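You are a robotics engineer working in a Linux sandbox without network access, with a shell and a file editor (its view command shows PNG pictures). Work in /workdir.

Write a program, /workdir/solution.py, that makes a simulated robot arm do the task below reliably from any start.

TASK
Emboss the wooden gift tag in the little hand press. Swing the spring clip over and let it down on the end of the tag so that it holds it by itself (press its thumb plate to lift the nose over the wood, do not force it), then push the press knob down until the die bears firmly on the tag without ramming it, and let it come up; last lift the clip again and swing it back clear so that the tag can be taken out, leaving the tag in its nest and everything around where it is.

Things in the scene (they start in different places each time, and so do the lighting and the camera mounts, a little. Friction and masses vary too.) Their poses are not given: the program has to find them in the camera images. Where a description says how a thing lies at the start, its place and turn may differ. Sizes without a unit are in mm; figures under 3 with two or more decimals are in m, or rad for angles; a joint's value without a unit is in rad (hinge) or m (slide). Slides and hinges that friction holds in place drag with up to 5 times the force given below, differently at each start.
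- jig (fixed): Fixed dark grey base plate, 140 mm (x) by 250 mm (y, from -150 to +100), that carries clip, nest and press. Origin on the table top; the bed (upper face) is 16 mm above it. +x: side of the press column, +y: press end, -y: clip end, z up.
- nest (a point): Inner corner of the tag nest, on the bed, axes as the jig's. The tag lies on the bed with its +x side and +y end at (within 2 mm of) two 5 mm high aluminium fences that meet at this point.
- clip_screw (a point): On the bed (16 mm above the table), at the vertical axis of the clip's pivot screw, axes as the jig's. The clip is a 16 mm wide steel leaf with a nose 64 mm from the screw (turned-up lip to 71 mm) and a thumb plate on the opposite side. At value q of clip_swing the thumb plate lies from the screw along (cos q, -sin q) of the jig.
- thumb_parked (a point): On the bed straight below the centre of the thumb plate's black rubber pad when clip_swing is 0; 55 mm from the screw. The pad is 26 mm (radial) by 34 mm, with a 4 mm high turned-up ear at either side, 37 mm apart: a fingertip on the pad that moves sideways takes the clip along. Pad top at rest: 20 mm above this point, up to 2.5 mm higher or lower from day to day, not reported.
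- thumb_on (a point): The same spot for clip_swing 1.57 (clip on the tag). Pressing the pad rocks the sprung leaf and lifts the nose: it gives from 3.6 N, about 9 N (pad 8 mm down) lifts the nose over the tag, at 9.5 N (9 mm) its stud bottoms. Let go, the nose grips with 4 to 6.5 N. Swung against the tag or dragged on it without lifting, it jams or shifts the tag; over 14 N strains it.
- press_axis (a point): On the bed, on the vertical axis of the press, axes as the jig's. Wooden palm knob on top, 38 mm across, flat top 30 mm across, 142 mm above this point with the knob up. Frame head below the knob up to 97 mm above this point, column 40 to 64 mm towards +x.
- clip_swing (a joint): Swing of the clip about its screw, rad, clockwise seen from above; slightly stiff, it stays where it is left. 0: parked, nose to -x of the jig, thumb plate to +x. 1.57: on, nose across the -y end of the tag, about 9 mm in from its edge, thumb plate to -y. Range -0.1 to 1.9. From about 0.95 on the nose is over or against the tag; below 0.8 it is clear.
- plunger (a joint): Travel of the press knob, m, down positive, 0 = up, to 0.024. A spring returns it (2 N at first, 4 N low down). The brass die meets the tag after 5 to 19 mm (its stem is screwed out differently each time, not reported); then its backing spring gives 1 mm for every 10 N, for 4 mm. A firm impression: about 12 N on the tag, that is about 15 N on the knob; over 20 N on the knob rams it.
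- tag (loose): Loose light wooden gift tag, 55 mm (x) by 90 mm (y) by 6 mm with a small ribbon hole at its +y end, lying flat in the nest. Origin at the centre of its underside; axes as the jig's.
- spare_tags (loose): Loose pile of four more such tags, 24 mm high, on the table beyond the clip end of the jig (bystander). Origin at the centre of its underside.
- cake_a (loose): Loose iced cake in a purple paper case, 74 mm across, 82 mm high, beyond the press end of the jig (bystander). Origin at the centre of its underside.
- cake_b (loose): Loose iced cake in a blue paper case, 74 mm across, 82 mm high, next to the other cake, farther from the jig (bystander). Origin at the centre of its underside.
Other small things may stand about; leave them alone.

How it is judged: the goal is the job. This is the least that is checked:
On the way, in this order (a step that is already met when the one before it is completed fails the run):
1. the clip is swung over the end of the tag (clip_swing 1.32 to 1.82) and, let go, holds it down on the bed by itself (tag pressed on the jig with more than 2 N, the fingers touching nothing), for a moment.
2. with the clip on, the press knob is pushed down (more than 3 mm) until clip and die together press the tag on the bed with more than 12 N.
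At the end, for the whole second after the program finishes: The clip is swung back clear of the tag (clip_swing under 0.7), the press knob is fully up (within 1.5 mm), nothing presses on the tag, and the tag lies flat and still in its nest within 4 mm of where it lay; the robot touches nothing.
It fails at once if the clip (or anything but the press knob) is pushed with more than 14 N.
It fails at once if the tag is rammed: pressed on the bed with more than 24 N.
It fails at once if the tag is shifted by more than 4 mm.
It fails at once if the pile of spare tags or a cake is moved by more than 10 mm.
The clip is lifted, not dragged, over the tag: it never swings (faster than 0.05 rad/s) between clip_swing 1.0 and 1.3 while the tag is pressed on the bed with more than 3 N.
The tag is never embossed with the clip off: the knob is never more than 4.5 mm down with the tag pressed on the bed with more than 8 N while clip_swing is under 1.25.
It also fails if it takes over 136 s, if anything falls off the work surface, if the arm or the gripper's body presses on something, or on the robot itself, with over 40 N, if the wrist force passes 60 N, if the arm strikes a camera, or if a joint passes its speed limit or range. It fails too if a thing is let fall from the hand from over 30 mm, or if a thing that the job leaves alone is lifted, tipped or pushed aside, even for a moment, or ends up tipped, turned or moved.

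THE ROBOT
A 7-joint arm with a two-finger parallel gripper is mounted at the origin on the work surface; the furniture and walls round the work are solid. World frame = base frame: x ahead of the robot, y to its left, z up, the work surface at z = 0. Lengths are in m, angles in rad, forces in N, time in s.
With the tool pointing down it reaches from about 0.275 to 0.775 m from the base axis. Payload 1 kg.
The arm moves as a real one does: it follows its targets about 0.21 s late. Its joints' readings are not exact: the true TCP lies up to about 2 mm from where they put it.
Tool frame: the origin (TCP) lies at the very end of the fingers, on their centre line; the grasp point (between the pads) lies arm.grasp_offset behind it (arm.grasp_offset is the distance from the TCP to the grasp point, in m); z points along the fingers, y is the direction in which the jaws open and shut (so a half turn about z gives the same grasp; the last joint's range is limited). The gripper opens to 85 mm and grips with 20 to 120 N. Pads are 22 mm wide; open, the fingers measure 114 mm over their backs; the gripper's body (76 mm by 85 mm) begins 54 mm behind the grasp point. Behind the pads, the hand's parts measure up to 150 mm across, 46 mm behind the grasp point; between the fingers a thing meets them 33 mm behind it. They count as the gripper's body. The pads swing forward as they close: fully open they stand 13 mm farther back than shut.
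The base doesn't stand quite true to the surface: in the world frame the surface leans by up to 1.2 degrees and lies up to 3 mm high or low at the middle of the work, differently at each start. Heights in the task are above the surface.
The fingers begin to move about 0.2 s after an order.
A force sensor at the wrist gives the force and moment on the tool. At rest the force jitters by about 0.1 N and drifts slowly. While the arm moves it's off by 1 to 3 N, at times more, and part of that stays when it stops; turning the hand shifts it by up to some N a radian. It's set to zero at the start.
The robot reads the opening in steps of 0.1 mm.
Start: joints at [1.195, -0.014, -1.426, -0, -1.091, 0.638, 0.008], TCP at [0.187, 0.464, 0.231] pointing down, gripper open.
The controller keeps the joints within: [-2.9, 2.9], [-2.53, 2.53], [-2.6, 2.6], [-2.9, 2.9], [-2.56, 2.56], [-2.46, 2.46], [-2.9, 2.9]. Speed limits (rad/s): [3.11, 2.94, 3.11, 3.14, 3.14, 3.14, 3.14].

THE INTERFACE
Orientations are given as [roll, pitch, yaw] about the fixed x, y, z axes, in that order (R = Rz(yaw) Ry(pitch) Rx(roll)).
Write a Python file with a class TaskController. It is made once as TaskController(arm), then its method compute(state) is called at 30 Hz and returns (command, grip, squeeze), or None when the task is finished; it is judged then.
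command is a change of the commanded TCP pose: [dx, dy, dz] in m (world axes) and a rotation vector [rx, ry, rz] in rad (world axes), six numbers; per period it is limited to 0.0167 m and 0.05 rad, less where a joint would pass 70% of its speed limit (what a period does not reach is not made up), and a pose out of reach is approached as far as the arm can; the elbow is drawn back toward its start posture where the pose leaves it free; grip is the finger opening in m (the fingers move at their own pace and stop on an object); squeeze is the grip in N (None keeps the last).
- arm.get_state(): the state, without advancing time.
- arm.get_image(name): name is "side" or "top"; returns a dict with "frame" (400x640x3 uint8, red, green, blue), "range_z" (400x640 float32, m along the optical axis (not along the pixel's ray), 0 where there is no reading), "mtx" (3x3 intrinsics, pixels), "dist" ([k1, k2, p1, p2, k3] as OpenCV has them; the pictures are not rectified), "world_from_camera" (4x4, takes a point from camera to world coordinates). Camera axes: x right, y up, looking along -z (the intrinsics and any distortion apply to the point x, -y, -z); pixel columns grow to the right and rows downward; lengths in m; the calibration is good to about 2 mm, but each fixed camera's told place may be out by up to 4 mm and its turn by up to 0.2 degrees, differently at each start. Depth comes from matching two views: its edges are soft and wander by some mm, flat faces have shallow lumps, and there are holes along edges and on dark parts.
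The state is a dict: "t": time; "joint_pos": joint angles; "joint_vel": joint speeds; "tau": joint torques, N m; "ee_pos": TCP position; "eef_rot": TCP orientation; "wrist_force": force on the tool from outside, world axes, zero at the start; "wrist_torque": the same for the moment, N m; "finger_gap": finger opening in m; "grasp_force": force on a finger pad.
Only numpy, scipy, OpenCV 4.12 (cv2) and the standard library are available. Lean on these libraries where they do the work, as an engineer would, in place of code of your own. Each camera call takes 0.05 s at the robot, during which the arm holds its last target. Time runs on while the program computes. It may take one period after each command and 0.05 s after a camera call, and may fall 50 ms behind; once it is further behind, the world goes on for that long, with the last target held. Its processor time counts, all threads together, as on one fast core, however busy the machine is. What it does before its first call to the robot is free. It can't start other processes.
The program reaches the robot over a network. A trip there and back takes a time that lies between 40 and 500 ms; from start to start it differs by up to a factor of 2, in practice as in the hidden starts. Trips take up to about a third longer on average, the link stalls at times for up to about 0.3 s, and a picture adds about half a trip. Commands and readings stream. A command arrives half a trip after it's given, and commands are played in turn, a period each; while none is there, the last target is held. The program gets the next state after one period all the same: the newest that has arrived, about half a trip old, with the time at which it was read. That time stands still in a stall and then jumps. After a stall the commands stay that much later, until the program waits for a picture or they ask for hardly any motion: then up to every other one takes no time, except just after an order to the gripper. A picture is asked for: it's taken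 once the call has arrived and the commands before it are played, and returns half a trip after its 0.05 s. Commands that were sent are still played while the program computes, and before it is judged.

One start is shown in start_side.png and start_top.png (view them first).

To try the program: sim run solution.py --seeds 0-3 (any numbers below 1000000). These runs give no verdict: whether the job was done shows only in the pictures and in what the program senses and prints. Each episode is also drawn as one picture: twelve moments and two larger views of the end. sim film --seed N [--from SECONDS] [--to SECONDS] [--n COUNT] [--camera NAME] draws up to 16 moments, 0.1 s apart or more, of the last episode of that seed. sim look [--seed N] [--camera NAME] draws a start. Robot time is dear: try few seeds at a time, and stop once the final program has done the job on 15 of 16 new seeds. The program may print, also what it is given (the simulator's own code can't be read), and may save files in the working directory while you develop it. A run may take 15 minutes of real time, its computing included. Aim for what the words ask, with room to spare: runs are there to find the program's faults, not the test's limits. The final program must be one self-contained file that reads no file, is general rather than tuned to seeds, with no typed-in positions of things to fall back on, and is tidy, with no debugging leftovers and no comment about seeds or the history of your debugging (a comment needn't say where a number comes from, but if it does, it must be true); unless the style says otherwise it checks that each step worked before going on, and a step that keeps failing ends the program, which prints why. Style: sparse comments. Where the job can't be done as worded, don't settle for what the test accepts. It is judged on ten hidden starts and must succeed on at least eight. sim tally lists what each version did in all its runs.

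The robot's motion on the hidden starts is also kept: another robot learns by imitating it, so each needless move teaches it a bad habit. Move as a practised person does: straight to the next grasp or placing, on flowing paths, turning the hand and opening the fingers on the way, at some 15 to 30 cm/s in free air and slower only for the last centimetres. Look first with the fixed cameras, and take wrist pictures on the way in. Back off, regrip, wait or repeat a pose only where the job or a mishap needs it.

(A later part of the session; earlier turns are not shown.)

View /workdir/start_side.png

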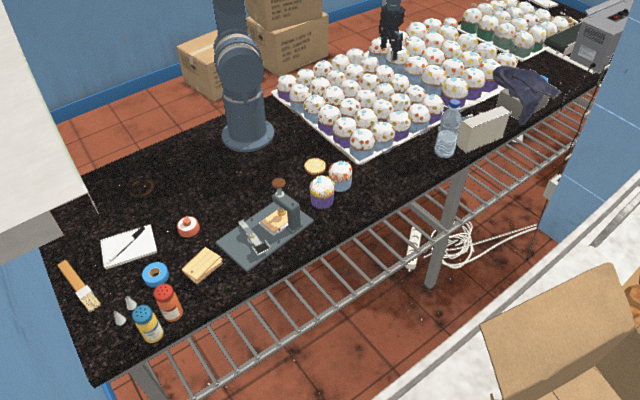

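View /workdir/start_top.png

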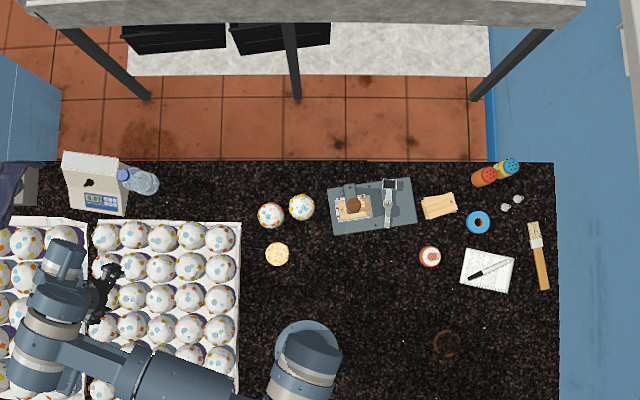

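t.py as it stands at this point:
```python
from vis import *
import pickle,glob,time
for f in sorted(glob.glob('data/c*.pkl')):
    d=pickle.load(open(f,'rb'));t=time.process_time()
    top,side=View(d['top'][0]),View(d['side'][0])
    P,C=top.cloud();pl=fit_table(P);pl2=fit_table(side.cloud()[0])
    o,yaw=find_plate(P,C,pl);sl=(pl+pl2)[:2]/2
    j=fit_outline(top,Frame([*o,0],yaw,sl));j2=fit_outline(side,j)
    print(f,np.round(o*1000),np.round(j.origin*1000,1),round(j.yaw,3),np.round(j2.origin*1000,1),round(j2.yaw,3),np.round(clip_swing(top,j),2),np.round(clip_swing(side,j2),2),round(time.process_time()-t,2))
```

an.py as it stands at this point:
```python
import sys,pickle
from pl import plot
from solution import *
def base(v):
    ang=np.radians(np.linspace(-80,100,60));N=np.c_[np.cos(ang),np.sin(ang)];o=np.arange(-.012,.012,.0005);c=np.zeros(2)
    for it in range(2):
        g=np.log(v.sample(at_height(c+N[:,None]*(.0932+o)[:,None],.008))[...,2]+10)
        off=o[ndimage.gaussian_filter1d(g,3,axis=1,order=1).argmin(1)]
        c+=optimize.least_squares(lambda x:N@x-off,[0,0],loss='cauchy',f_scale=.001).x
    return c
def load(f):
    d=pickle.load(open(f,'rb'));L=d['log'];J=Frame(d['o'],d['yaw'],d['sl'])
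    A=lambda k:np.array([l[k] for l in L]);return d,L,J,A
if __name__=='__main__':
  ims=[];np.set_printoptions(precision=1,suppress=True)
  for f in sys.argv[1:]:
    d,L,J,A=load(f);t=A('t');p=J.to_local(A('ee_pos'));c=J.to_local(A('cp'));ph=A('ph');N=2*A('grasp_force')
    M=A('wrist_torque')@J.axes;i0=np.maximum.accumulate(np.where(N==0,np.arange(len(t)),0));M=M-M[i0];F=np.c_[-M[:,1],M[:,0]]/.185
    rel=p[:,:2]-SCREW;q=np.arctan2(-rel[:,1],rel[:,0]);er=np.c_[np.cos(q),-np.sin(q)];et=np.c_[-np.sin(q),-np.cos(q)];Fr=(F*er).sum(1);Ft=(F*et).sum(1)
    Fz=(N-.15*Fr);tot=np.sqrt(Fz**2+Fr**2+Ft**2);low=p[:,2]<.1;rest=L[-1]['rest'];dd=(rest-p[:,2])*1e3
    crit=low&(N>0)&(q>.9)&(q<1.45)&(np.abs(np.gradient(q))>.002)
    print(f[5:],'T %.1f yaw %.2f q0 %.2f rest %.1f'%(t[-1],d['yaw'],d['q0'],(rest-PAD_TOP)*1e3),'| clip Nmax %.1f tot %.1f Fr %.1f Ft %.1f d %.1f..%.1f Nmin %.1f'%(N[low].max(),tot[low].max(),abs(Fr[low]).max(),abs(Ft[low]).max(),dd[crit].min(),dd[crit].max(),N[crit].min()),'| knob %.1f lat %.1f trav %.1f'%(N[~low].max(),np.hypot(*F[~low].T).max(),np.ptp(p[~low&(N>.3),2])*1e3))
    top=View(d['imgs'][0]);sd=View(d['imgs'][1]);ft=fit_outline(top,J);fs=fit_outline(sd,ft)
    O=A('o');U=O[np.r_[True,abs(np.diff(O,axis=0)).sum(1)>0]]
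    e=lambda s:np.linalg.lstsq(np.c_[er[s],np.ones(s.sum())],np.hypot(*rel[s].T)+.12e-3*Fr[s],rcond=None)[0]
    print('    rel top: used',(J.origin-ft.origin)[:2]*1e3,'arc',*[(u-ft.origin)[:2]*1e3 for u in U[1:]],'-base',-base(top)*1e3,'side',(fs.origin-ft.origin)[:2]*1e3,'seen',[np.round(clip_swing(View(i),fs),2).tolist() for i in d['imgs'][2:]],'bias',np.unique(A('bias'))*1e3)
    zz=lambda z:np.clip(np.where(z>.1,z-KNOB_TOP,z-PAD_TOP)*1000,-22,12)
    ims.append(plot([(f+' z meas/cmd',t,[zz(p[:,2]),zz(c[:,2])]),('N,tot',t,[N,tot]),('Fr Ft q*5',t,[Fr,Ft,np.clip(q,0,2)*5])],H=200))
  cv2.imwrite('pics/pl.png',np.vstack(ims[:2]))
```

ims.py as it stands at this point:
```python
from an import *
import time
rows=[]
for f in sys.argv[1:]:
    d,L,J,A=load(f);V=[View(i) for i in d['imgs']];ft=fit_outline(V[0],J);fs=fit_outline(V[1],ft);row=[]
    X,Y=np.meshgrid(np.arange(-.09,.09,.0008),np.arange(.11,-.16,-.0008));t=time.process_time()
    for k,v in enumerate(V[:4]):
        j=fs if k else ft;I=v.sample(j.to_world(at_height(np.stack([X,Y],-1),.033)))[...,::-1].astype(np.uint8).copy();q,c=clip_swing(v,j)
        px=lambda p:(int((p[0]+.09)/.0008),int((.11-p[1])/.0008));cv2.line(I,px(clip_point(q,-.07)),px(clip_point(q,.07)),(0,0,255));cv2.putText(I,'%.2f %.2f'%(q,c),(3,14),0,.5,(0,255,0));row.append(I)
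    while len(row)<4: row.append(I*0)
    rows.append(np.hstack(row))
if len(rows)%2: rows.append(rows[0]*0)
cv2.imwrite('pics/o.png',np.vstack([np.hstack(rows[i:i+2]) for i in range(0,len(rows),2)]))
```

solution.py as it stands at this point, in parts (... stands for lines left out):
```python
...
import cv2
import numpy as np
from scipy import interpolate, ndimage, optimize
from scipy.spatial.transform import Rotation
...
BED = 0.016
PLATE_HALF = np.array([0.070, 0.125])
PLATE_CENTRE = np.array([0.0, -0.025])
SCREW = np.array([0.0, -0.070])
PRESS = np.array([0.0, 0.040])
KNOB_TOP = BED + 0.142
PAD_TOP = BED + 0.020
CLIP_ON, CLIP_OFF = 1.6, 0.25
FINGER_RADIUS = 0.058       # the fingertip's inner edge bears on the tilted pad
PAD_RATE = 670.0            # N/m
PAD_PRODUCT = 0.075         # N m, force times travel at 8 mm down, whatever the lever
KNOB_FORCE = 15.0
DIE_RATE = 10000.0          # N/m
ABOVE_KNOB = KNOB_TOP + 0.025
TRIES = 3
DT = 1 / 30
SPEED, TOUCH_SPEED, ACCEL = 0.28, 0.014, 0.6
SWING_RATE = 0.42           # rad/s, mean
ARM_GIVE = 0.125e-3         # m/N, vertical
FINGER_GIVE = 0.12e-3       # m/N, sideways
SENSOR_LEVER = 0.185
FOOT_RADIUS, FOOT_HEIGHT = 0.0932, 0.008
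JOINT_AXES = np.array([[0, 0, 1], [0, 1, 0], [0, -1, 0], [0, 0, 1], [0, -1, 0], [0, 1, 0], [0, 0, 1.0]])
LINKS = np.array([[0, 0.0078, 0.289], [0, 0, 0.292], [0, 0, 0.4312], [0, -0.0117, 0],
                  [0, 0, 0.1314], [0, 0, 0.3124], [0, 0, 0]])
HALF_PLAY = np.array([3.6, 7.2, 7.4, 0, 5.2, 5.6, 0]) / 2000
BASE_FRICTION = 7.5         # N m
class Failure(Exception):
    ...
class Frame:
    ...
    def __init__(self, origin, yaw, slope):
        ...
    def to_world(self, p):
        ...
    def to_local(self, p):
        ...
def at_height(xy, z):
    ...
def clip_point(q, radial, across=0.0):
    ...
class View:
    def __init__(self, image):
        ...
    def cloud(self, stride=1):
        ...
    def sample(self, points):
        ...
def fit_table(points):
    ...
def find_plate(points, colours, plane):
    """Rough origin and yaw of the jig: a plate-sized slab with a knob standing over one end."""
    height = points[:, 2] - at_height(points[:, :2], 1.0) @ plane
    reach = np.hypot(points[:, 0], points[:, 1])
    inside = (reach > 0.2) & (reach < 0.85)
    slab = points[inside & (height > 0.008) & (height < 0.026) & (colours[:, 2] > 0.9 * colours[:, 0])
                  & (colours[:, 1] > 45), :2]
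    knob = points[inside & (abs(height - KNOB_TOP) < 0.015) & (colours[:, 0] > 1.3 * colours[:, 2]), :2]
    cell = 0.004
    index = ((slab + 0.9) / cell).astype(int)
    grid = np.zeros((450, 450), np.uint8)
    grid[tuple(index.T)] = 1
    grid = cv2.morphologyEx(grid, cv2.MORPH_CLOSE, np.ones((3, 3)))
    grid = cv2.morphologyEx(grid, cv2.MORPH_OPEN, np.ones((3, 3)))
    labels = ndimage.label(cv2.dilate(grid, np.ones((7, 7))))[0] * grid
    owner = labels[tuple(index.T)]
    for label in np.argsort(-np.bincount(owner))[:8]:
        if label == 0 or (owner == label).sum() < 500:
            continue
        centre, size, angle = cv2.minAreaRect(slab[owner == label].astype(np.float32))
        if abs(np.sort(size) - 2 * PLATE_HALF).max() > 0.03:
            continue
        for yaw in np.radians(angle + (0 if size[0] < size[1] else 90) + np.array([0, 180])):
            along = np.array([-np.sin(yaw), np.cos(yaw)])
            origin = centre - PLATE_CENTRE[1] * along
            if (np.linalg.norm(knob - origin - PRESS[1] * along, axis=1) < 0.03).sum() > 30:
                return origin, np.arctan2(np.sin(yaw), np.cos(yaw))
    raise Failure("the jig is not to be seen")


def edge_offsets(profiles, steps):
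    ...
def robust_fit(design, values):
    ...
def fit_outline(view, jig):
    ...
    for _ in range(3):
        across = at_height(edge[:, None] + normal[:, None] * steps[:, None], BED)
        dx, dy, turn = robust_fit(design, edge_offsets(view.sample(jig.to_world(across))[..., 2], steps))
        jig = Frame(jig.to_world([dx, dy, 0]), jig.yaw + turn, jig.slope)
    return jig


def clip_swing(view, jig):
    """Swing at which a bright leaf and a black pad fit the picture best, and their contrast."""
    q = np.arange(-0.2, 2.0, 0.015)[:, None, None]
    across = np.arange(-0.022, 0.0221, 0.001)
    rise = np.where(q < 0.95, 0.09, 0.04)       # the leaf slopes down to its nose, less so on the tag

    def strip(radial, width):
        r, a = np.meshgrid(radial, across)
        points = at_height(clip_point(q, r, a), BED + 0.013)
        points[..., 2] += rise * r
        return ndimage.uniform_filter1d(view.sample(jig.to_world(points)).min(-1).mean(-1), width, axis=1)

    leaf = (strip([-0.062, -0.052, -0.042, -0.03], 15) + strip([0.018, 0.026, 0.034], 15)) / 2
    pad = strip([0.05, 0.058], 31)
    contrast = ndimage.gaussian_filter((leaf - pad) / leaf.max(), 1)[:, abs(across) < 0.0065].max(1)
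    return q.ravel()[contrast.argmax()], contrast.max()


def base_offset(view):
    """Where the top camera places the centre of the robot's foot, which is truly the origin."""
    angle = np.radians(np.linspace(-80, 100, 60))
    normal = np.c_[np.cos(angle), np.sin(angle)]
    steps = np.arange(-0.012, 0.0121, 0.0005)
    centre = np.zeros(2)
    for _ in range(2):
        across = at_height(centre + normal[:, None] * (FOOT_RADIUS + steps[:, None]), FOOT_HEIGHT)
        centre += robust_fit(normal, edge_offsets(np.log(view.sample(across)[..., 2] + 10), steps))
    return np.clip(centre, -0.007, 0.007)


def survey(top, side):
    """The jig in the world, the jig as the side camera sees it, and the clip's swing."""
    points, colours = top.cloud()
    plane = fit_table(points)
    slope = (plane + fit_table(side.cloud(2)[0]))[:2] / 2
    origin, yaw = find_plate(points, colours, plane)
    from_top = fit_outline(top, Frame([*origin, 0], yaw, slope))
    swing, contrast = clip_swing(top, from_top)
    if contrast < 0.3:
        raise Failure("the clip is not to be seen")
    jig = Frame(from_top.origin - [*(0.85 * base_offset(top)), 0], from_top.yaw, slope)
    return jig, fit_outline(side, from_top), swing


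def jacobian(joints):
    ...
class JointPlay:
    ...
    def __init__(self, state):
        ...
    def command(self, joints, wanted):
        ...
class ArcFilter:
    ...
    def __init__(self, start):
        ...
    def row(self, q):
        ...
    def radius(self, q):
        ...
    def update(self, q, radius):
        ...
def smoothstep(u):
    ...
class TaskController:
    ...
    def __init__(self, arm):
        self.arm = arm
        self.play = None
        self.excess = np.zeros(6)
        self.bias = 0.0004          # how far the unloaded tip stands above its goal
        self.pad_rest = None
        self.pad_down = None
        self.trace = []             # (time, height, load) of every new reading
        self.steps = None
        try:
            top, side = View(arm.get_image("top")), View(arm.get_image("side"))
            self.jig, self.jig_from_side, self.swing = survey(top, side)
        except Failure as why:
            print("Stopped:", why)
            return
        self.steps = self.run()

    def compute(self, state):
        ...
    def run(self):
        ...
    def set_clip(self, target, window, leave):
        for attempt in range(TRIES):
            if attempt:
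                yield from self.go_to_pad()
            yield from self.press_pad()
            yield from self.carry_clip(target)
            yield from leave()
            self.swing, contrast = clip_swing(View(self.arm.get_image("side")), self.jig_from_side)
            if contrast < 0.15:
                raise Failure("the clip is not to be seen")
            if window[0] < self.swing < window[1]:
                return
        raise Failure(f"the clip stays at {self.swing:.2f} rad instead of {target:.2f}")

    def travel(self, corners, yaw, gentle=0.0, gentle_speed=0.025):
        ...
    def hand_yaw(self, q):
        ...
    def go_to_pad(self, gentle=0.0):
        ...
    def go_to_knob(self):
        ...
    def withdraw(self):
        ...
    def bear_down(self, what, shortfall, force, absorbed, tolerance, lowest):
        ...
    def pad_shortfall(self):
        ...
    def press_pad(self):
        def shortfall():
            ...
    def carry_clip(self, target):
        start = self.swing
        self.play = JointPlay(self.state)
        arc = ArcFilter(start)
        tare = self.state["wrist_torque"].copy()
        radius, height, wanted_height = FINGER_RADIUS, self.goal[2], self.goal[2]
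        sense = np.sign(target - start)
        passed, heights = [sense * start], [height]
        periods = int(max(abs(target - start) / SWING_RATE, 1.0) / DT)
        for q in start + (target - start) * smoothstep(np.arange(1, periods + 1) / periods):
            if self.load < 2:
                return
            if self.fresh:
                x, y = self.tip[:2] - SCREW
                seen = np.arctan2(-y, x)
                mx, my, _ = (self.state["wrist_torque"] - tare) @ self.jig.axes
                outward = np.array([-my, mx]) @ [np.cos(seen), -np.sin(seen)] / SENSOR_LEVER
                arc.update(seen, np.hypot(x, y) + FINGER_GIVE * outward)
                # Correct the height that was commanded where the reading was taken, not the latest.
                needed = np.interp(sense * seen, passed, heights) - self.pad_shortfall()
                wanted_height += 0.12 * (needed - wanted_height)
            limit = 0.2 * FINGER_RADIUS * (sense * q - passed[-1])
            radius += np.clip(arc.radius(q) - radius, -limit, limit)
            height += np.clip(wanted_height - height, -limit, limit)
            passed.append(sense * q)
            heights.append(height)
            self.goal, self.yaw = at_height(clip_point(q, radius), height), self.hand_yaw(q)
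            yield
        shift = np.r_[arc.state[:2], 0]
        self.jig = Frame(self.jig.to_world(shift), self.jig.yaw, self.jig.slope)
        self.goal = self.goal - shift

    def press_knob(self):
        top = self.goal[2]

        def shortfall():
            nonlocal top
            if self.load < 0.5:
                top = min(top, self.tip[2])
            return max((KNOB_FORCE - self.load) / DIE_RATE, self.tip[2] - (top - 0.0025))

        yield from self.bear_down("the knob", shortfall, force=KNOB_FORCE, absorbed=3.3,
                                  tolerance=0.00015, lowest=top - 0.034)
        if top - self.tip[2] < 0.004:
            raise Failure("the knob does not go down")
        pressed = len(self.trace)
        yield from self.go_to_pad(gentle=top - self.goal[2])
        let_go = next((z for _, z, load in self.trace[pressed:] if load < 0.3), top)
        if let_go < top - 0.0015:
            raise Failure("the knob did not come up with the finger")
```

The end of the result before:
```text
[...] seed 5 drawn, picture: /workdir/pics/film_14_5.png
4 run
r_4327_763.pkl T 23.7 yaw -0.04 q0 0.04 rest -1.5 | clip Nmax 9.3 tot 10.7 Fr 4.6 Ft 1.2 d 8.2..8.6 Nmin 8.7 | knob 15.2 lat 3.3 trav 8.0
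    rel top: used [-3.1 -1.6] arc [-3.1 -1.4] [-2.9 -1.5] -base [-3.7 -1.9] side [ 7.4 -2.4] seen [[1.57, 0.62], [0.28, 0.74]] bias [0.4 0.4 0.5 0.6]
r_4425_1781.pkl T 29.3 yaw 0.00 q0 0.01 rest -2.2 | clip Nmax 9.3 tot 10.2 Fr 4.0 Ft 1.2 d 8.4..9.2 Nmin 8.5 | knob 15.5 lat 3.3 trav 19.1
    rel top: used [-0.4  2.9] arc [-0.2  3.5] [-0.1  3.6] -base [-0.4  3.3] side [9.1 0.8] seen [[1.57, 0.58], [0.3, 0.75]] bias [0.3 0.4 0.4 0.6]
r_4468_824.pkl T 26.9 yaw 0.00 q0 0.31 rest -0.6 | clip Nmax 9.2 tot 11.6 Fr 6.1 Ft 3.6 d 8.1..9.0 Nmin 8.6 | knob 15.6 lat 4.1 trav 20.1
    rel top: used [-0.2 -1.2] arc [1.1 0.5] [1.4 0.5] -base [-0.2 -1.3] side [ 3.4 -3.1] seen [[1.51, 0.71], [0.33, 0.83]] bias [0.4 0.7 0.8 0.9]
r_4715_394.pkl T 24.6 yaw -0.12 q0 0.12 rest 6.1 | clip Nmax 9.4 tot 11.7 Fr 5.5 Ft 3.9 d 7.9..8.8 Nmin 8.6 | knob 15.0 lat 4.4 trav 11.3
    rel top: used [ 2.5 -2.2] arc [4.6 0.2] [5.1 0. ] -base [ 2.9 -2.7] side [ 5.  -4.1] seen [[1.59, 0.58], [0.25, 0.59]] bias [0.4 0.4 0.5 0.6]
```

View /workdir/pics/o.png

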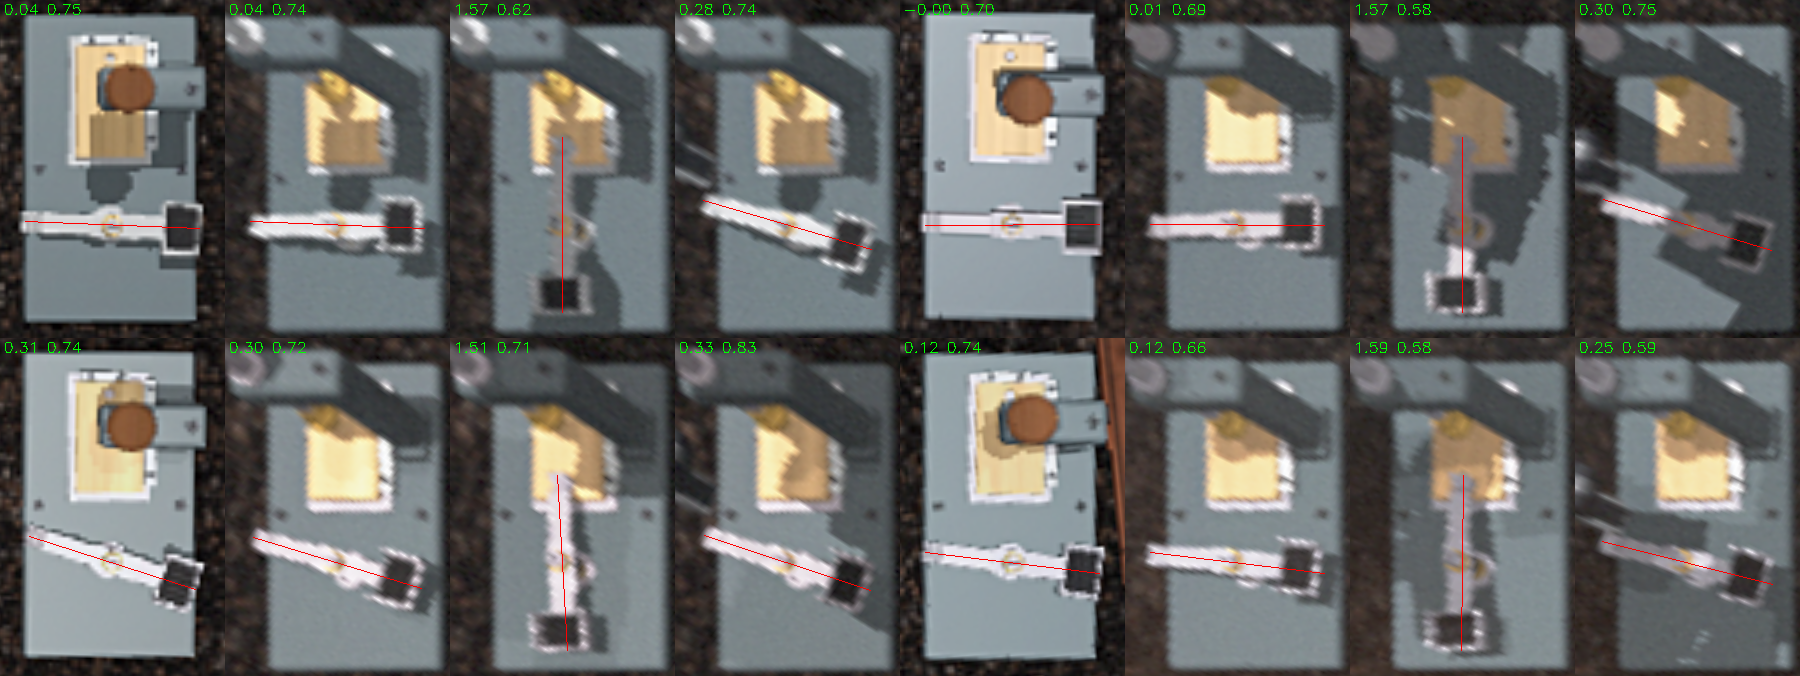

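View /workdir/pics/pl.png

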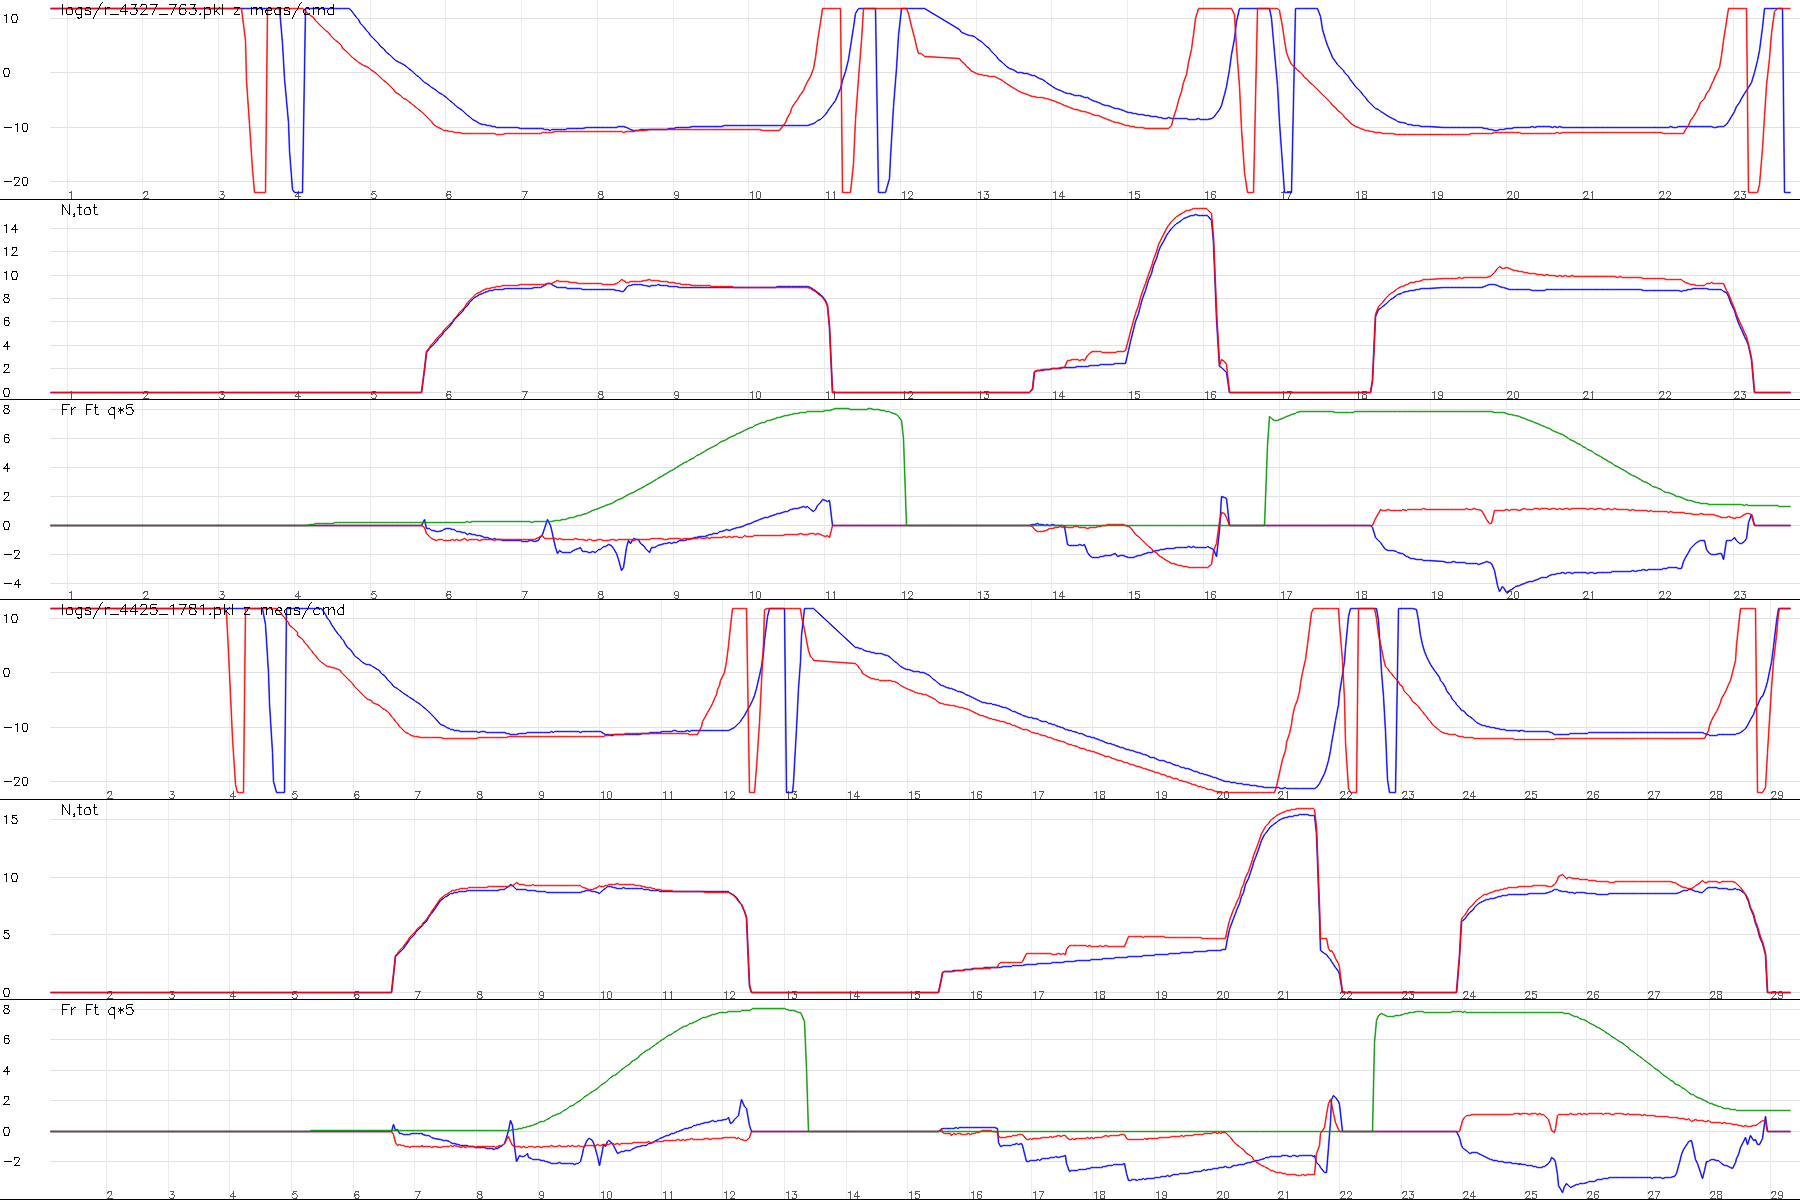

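```bash
cd /workdir; python3 an.py logs/r_4468* logs/r_4715* >/dev/null; cat > mar.py <<'E'
from an import *
import inspect,solution
src=inspect.getsource(clip_swing).replace("return q.ravel()[contrast.argmax()], contrast.max()","return q.ravel(),contrast");exec(src)
for f in sys.argv[1:]:
    d,L,J,A=load(f);V=[View(i) for i in d['imgs']];ft=fit_outline(V[0],J);fs=fit_outline(V[1],ft);o=[]
    for k,v in enumerate(V):
        q,c=clip_swing(v,fs if k else ft);b=c.argmax();o.append('%.2f: %.2f/%.2f'%(q[b],c[b],c[abs(q-q[b])>.35].max()))
    print(f,o)
E
python3 mar.py old/r_* logs/r_*
```

View /workdir/pics/pl.png

```text
old/r_4229_619.pkl ['0.25: 0.72/0.37', '0.24: 0.59/0.20', '1.56: 0.62/0.40', '0.21: 0.60/0.32']
old/r_4456_504.pkl ['0.06: 0.72/0.31', '0.06: 0.64/0.20', '1.66: 0.66/0.32', '0.19: 0.51/0.26']
logs/r_4327_763.pkl ['0.04: 0.75/0.38', '0.04: 0.74/0.33', '1.57: 0.62/0.43', '0.28: 0.74/0.30']
logs/r_4425_1781.pkl ['-0.00: 0.70/0.37', '0.01: 0.69/0.24', '1.57: 0.58/0.41', '0.30: 0.75/0.33']
logs/r_4468_824.pkl ['0.31: 0.74/0.44', '0.30: 0.72/0.31', '1.51: 0.71/0.53', '0.33: 0.83/0.41']
logs/r_4715_394.pkl ['0.12: 0.74/0.38', '0.12: 0.66/0.25', '1.59: 0.58/0.47', '0.25: 0.59/0.23']
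```

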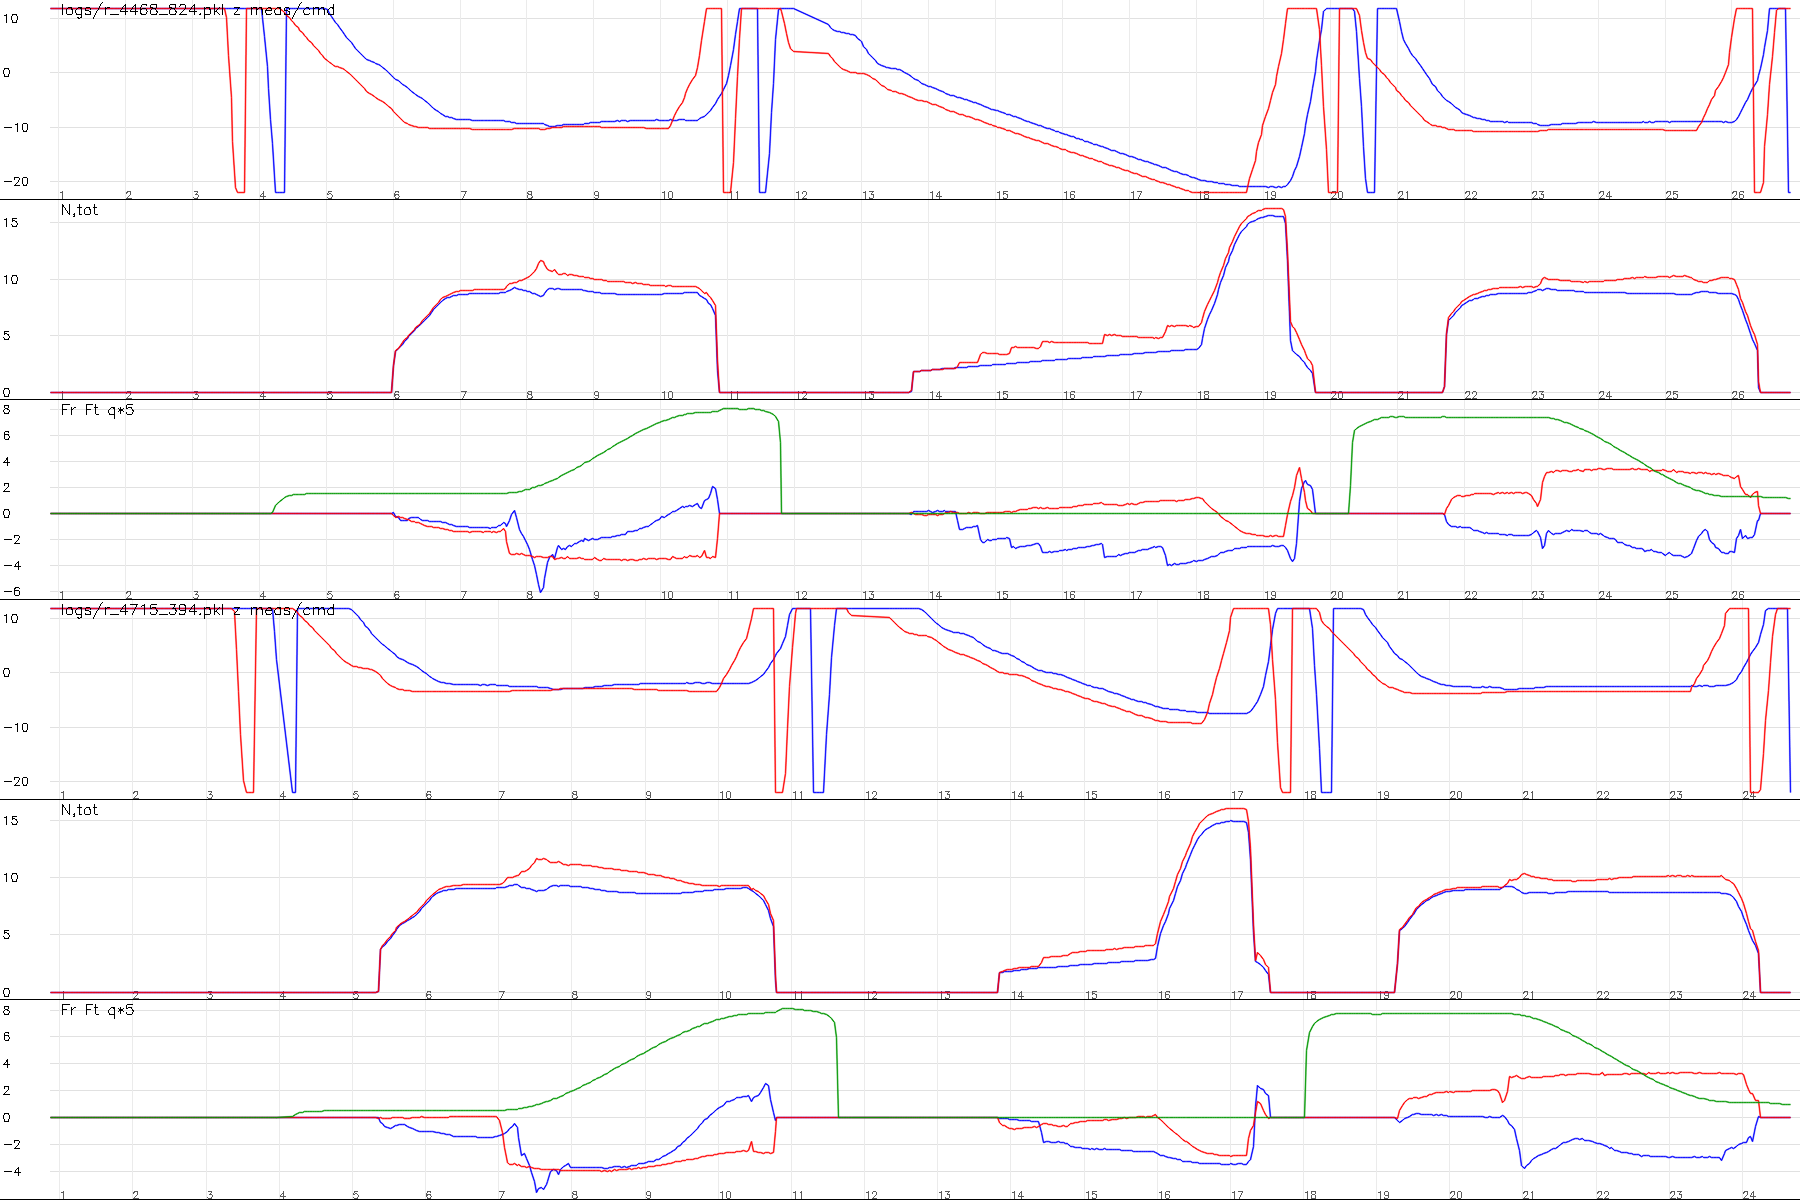

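```bash
cd /workdir; python3 - <<'E'
s=open('solution.py').read()
def rep(a,b):
    global s
    assert s.count(a)==1,a
    s=s.replace(a,b)
a=s.index('def clip_swing');b=s.index('def base_offset')
s=s[:a]+'''def clip_swing(view, jig):
    """Swing at which a bright leaf and a black pad stand out best from their flanks, and by how much."""
    q = np.arange(-0.2, 2.0, 0.02)[:, None, None]
    across = np.arange(-0.032, 0.0321, 0.001)
    rise = np.where(q < 0.95, 0.09, 0.04)       # the leaf slopes down to its nose, less so on the tag

    def ridge(radial, width, flank):
        r, a = np.meshgrid(radial, across)
        points = at_height(clip_point(q, r, a), BED + 0.013)
        points[..., 2] += rise * r
        level = np.log(view.sample(jig.to_world(points)).min(-1) + 10).mean(-1)
        middle, side = (ndimage.uniform_filter1d(level, n, axis=1) for n in (width, 5))
        return 2 * middle - np.roll(side, flank, 1) - np.roll(side, -flank, 1)

    score = ridge([-0.05, -0.04, -0.03], 15, 13) + ridge([0.02, 0.032], 15, 13) - ridge([0.05, 0.058], 29, 20)
    score = ndimage.gaussian_filter(score, 1)[:, abs(across) < 0.0065].max(1) / 6
    return q.ravel()[score.argmax()], score.max()


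'''+s[b:]
rep('''        tare = self.state["wrist_torque"].copy()
''','')
rep('''["wrist_torque"] - tare)''','''["wrist_torque"] - self.tare)''')
rep('''        if first:
            self.goal''','''        if self.load < 0.05:
            self.tare = state["wrist_torque"]
        if first:
            self.goal''')
rep('''        let_go = next((z for _, z, load in self.trace[pressed:] if load < 0.3), top)
        if let_go < top - 0.0015:
''','''        _, heights, loads = np.transpose(self.trace[pressed - 1:])
        let_go = heights[np.flatnonzero(loads > 0.3)[-1] + 1:]
        if len(let_go) and let_go[0] < top - 0.0015:
''')
open('solution.py','w').write(s)
E
sed -i 's/"return q.ravel()\[contrast.argmax()\], contrast.max()","return q.ravel(),contrast"/"return q.ravel()[score.argmax()], score.max()","return q.ravel(),score"/' mar.py; python3 mar.py old/r_* logs/r_*
```

```text
old/r_4229_619.pkl ['0.24: 0.63/0.09', '0.24: 0.58/0.13', '1.56: 0.51/0.20', '0.20: 0.52/0.18']
old/r_4456_504.pkl ['0.04: 0.71/0.09', '0.04: 0.61/0.10', '1.68: 0.57/0.22', '0.18: 0.51/0.25']
logs/r_4327_763.pkl ['0.04: 0.77/0.09', '0.02: 0.76/0.18', '1.58: 0.48/0.11', '0.28: 0.78/0.18']
logs/r_4425_1781.pkl ['-0.00: 0.53/0.07', '0.02: 0.66/0.10', '1.62: 0.52/0.25', '0.30: 0.54/0.14']
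logs/r_4468_824.pkl ['0.30: 0.61/0.13', '0.30: 0.66/0.19', '1.54: 0.63/0.31', '0.32: 0.64/0.14']
logs/r_4715_394.pkl ['0.12: 0.61/0.05', '0.12: 0.60/0.09', '1.58: 0.47/0.22', '0.24: 0.53/0.14']
```

```bash
cd /workdir; python3 - <<'E'
s=open('solution.py').read()
def rep(a,b):
    global s
    assert s.count(a)==1,a
    s=s.replace(a,b)
rep('''(height < 0.026) & (colours[:, 2] > 0.9 * colours[:, 0])
                  & (colours[:, 1] > 45), :2]''','''(height < 0.045) & (colours[:, 2] > 0.8 * colours[:, 0])
                  & (colours[:, 1] > 35), :2]''')
rep('''    labels = ndimage.label(cv2.dilate(grid, np.ones((7, 7))))[0] * grid
    owner = labels[tuple(index.T)]
''','''    owner = ndimage.label(grid)[0][tuple(index.T)]
''')
rep('''    swing, contrast = clip_swing(top, from_top)
    if contrast < 0.3:
        raise Failure("the clip is not to be seen")
''','')
rep("fit_outline(side, from_top), swing","fit_outline(side, from_top), clip_swing(top, from_top)")
rep("    return q.ravel()[score.argmax()], score.max()\n",'''    if score.max() < 0.2:
        raise Failure("the clip is not to be seen")
    return q.ravel()[score.argmax()]
''')
rep(" best from their flanks, and by how much."," best from their flanks.")
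rep('''            self.swing, contrast = clip_swing(View(self.arm.get_image("side")), self.jig_from_side)
            if contrast < 0.15:
                raise Failure("the clip is not to be seen")
''','''            self.swing = clip_swing(View(self.arm.get_image("side")), self.jig_from_side)
''')
rep('''        self.pad_down = None
''','''        self.pad_down = None
        self.tare = np.zeros(3)
''')
rep('''                return max(self.tip[2] - PAD_TOP - 0.002, 0.006) if self.pad_down is None \\
                    else max(self.tip[2] - self.pad_down - 0.0005, 0.0005)
''','''                if self.pad_down is None:
                    return max(self.tip[2] - PAD_TOP - 0.002, 0.006)
                return max(self.tip[2] - self.pad_down - 0.0005, 0.001)
''')
open('solution.py','w').write(s)
E
sed -i 's/np.round(clip_swing(View(i),fs),2).tolist()/round(float(clip_swing(View(i),fs)),2)/' an.py
sed -i "s/q,c=clip_swing(v,j)/q=clip_swing(v,j)/; s/'%.2f %.2f'%(q,c)/'%.2f'%q/" ims.py
sed -i 's/"return q.ravel()\[score.argmax()\], score.max()"/"return q.ravel()[score.argmax()]"/' mar.py
python3 - <<'E'
from solution import *
import pickle,glob
for f in sorted(glob.glob('data/c*.pkl')):
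    d=pickle.load(open(f,'rb'));o=[]
    for g in([1,1,1],[1.1,1,.88],[.85,1,1.15],[.55,.55,.55],[1.3,1.3,1.3]):
        top,side=View(d['top'][1]),View(d['side'][1]);top.rgb=np.clip(top.rgb*g,0,255)
        try: j,js,q=survey(top,side);o.append('%.1f %.1f %.2f'%(*j.origin[:2]*1e3,q))
        except Failure as e:o.append(str(e))
    print(o)
E
sed -n '255,500p' solution.py
```

```text
['419.9 -63.5 0.24', '419.9 -63.5 0.24', '419.8 -63.5 0.24', '420.0 -63.5 0.24', '419.8 -63.5 0.24']
['432.8 -76.2 0.04', '432.7 -76.2 0.04', '432.8 -76.2 0.04', '432.9 -76.2 0.04', '432.8 -76.2 0.04']
['442.4 -178.1 -0.00', '442.4 -178.1 -0.00', '442.4 -178.1 -0.00', '442.5 -178.1 -0.00', '442.3 -178.1 -0.00']
['447.8 -54.3 0.04', '448.0 -52.9 0.04', '447.8 -54.3 0.04', '447.9 -54.2 0.04', '447.9 -52.9 0.04']
['471.7 -39.4 0.12', '471.7 -39.5 0.12', '471.7 -39.4 0.12', '471.8 -39.4 0.12', '471.8 -38.3 0.12']
['446.8 -82.5 0.30', '446.8 -82.5 0.30', '446.8 -82.3 0.30', '446.9 -82.4 0.30', '446.9 -82.4 0.30']

class TaskController:
    """Steps are generators that set `goal` (jig frame) and `yaw`, and yield once a period."""

    def __init__(self, arm):
        self.arm = arm
        self.play = None
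        self.excess = np.zeros(6)
        self.bias = 0.0004          # how far the unloaded tip stands above its goal
        self.pad_rest = None
        self.pad_down = None
        self.tare = np.zeros(3)
        self.trace = []             # (time, height, load) of every new reading
        self.steps = None
        try:
            top, side = View(arm.get_image("top")), View(arm.get_image("side"))
            self.jig, self.jig_from_side, self.swing = survey(top, side)
        except Failure as why:
            print("Stopped:", why)
            return
        self.steps = self.run()

    def compute(self, state):
        if self.steps is None:
            return None
        first = not self.trace
        self.state = state
        self.tip = self.jig.to_local(state["ee_pos"])
        self.load = 2 * state["grasp_force"]    # the mean of two pads, free of the wrist sensor's drift
        self.fresh = first or state["t"] > self.trace[-1][0]
        if self.fresh:
            self.trace.append((state["t"], self.tip[2], self.load))
        if self.load < 0.05:
            self.tare = state["wrist_torque"]
        if first:
            self.goal, self.yaw = self.tip.copy(), state["eef_rot"][2]
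            self.sent = np.r_[state["ee_pos"], 0, 0, self.yaw]
        try:
            next(self.steps)
        except StopIteration:
            return None
        pose = np.r_[self.jig.to_world(self.goal), 0, 0, self.yaw]
        wanted, self.sent = pose - self.sent, pose
        if self.play and self.goal[2] > self.pad_rest:
            self.play = None
        command = self.play.command(state["joint_pos"], wanted) if self.play else wanted - 0.08 * self.excess
        self.excess += command - wanted
        return command, 0.0, 60.0

    def run(self):
        try:
            yield from self.go_to_pad()
            yield from self.set_clip(CLIP_ON, (1.4, 1.75), self.go_to_knob)
            yield from self.press_knob()
            yield from self.set_clip(CLIP_OFF, (-0.2, 0.55), self.withdraw)
            print("Done: the tag is embossed and the clip is clear.")
        except Failure as why:
            print("Stopped:", why)
            yield from self.withdraw()

    def set_clip(self, target, window, leave):
        for attempt in range(TRIES):
            if attempt:
                yield from self.go_to_pad()
            yield from self.press_pad()
            yield from self.carry_clip(target)
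            yield from leave()
            self.swing = clip_swing(View(self.arm.get_image("side")), self.jig_from_side)
            if window[0] < self.swing < window[1]:
                return
        raise Failure(f"the clip stays at {self.swing:.2f} rad instead of {target:.2f}")

    def travel(self, corners, yaw, gentle=0.0, gentle_speed=0.025):
        """Follow a curve that rounds the corners; its first `gentle` metres are taken slowly."""
        control = np.vstack([self.goal, corners])
        degree = min(2, len(control) - 1)
        knots = np.r_[[0] * degree, np.linspace(0, 1, len(control) - degree + 1), [1] * degree]
        curve = interpolate.BSpline(knots, control, degree)(np.linspace(0, 1, 400))
        arc = np.r_[0, np.cumsum(np.linalg.norm(np.diff(curve, axis=0), axis=1))]
        start_yaw, done, speed = self.yaw, 0.0, 0.0
        while done < arc[-1]:
            speed = min(SPEED, speed + ACCEL * DT, np.sqrt(TOUCH_SPEED ** 2 + 1.4 * ACCEL * (arc[-1] - done)))
            if done < gentle:
                speed = min(speed, gentle_speed)
            done = min(done + speed * DT, arc[-1])
            self.goal = np.array([np.interp(done, arc, k) for k in curve.T])
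            self.yaw = start_yaw + (yaw - start_yaw) * smoothstep(done / arc[-1])
            yield

    def hand_yaw(self, q):
        return self.jig.yaw + np.pi / 2 - q

    def go_to_pad(self, gentle=0.0):
        pad = clip_point(self.swing, FINGER_RADIUS)
        hover = [*pad, PAD_TOP + 0.013 if self.pad_rest is None else self.pad_rest + 0.003]
        away = self.goal[:2] - pad
        distance = np.linalg.norm(away)
        if distance > 0.25:
            height = ABOVE_KNOB + 0.015
            corners = [[*(pad + away * 0.22 / distance), height], [*pad, height], hover]
        elif distance > 0.08:
            corners = [[*self.goal[:2], ABOVE_KNOB], [*pad, ABOVE_KNOB], hover]
        else:
            corners = [[*pad, self.goal[2]], hover]
        yield from self.travel(corners, self.hand_yaw(self.swing), gentle, 0.05)

    def go_to_knob(self):
        hover = [*PRESS, KNOB_TOP + self.pad_rest - PAD_TOP + 0.005]
        corners = [[*self.goal[:2], ABOVE_KNOB], [*PRESS, ABOVE_KNOB], hover]
        yield from self.travel(corners, self.yaw, self.pad_rest - self.goal[2])

    def withdraw(self):
        yield from self.travel([self.goal + [0, 0, max(ABOVE_KNOB - self.goal[2], 0.03)]], self.yaw, 0.01)

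    def bear_down(self, what, shortfall, force, absorbed, tolerance, lowest):
        """Lower the tip, never farther than the latest reading shows to be safe.

        The servo takes up the first `absorbed` newtons; the arm gives under the rest.
        """
        began = last_move = self.state["t"]
        while True:
            now, short = self.state["t"], shortfall()
            recent = [z for t, z, _ in self.trace[-12:] if t > now - 0.13]
            arrived = short < tolerance and len(recent) > 2 and np.ptp(recent) < 0.0001
            if arrived or now > last_move + 1.3:
                self.bias = self.tip[2] - self.goal[2] - ARM_GIVE * max(self.load - absorbed, 0)
                last_move = now
                if arrived:
                    return
            if self.tip[2] < lowest or now > began + 20:
                raise Failure(f"{what} does not push back as it should")
            if self.state["wrist_force"][2] > self.load + 8:
                raise Failure(f"the hand met something on its way to {what}")
            safe = self.tip[2] - short - self.bias - ARM_GIVE * (force - absorbed)
            step = np.clip((self.goal[2] - safe) * DT / 0.15, 0, TOUCH_SPEED * DT)
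            if step > 0.00002:
                last_move = now
            self.goal = self.goal - [0, 0, step]
            yield

    def pad_shortfall(self):
        """Further travel at which force times travel of the pad is right."""
        travel = self.pad_rest - self.tip[2]
        force = max(self.load, 3.0 + 0.9 * PAD_RATE * travel)
        return np.roots([PAD_RATE, force + PAD_RATE * travel, force * travel - PAD_PRODUCT]).real.max()

    def press_pad(self):
        def shortfall():
            if self.load < 1:
                if self.pad_down is None:
                    return max(self.tip[2] - PAD_TOP - 0.002, 0.006)
                return max(self.tip[2] - self.pad_down - 0.0005, 0.001)
            if self.pad_rest is None:
                sunk = min(self.load, 3.4) / 8000 + max(self.load - 3.4, 0) / PAD_RATE
                last_free = next(z for _, z, load in reversed(self.trace) if load < 1)
                self.pad_rest = min(self.tip[2] + sunk, last_free + 0.0001)
            return self.pad_shortfall()

        yield from self.bear_down("the thumb plate", shortfall, force=8.7, absorbed=1.5,
                                  tolerance=0.0005, lowest=PAD_TOP - 0.02)
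        self.pad_down = self.tip[2] - self.pad_shortfall()

    def carry_clip(self, target):
        start = self.swing
        self.play = JointPlay(self.state)
        arc = ArcFilter(start)
        radius, height, wanted_height = FINGER_RADIUS, self.goal[2], self.goal[2]
        sense = np.sign(target - start)
        passed, heights = [sense * start], [height]
        periods = int(max(abs(target - start) / SWING_RATE, 1.0) / DT)
        for q in start + (target - start) * smoothstep(np.arange(1, periods + 1) / periods):
            if self.load < 2:
                return
            if self.fresh:
                x, y = self.tip[:2] - SCREW
                seen = np.arctan2(-y, x)
                mx, my, _ = (self.state["wrist_torque"] - self.tare) @ self.jig.axes
                outward = np.array([-my, mx]) @ [np.cos(seen), -np.sin(seen)] / SENSOR_LEVER
                arc.update(seen, np.hypot(x, y) + FINGER_GIVE * outward)
                # Correct the height that was commanded where the reading was taken, not the latest.
                needed = np.interp(sense * seen, passed, heights) - self.pad_shortfall()
                wanted_height += 0.12 * (needed - wanted_height)
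            limit = 0.2 * FINGER_RADIUS * (sense * q - passed[-1])
            radius += np.clip(arc.radius(q) - radius, -limit, limit)
            height += np.clip(wanted_height - height, -limit, limit)
            passed.append(sense * q)
            heights.append(height)
            self.goal, self.yaw = at_height(clip_point(q, radius), height), self.hand_yaw(q)
            yield
        shift = np.r_[arc.state[:2], 0]
        self.jig = Frame(self.jig.to_world(shift), self.jig.yaw, self.jig.slope)
        self.goal = self.goal - shift

    def press_knob(self):
        top = self.goal[2]

        def shortfall():
            nonlocal top
            if self.load < 0.5:
                top = min(top, self.tip[2])
            return max((KNOB_FORCE - self.load) / DIE_RATE, self.tip[2] - (top - 0.0025))

        yield from self.bear_down("the knob", shortfall, force=KNOB_FORCE, absorbed=3.3,
                                  tolerance=0.00015, lowest=top - 0.034)
        if top - self.tip[2] < 0.004:
            raise Failure("the knob does not go down")
        pressed = len(self.trace)
        yield from self.go_to_pad(gentle=top - self.goal[2])
        _, heights, loads = np.transpose(self.trace[pressed - 1:])
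        let_go = heights[np.flatnonzero(loads > 0.3)[-1] + 1:]
        if len(let_go) and let_go[0] < top - 0.0015:
            raise Failure("the knob did not come up with the finger")
```

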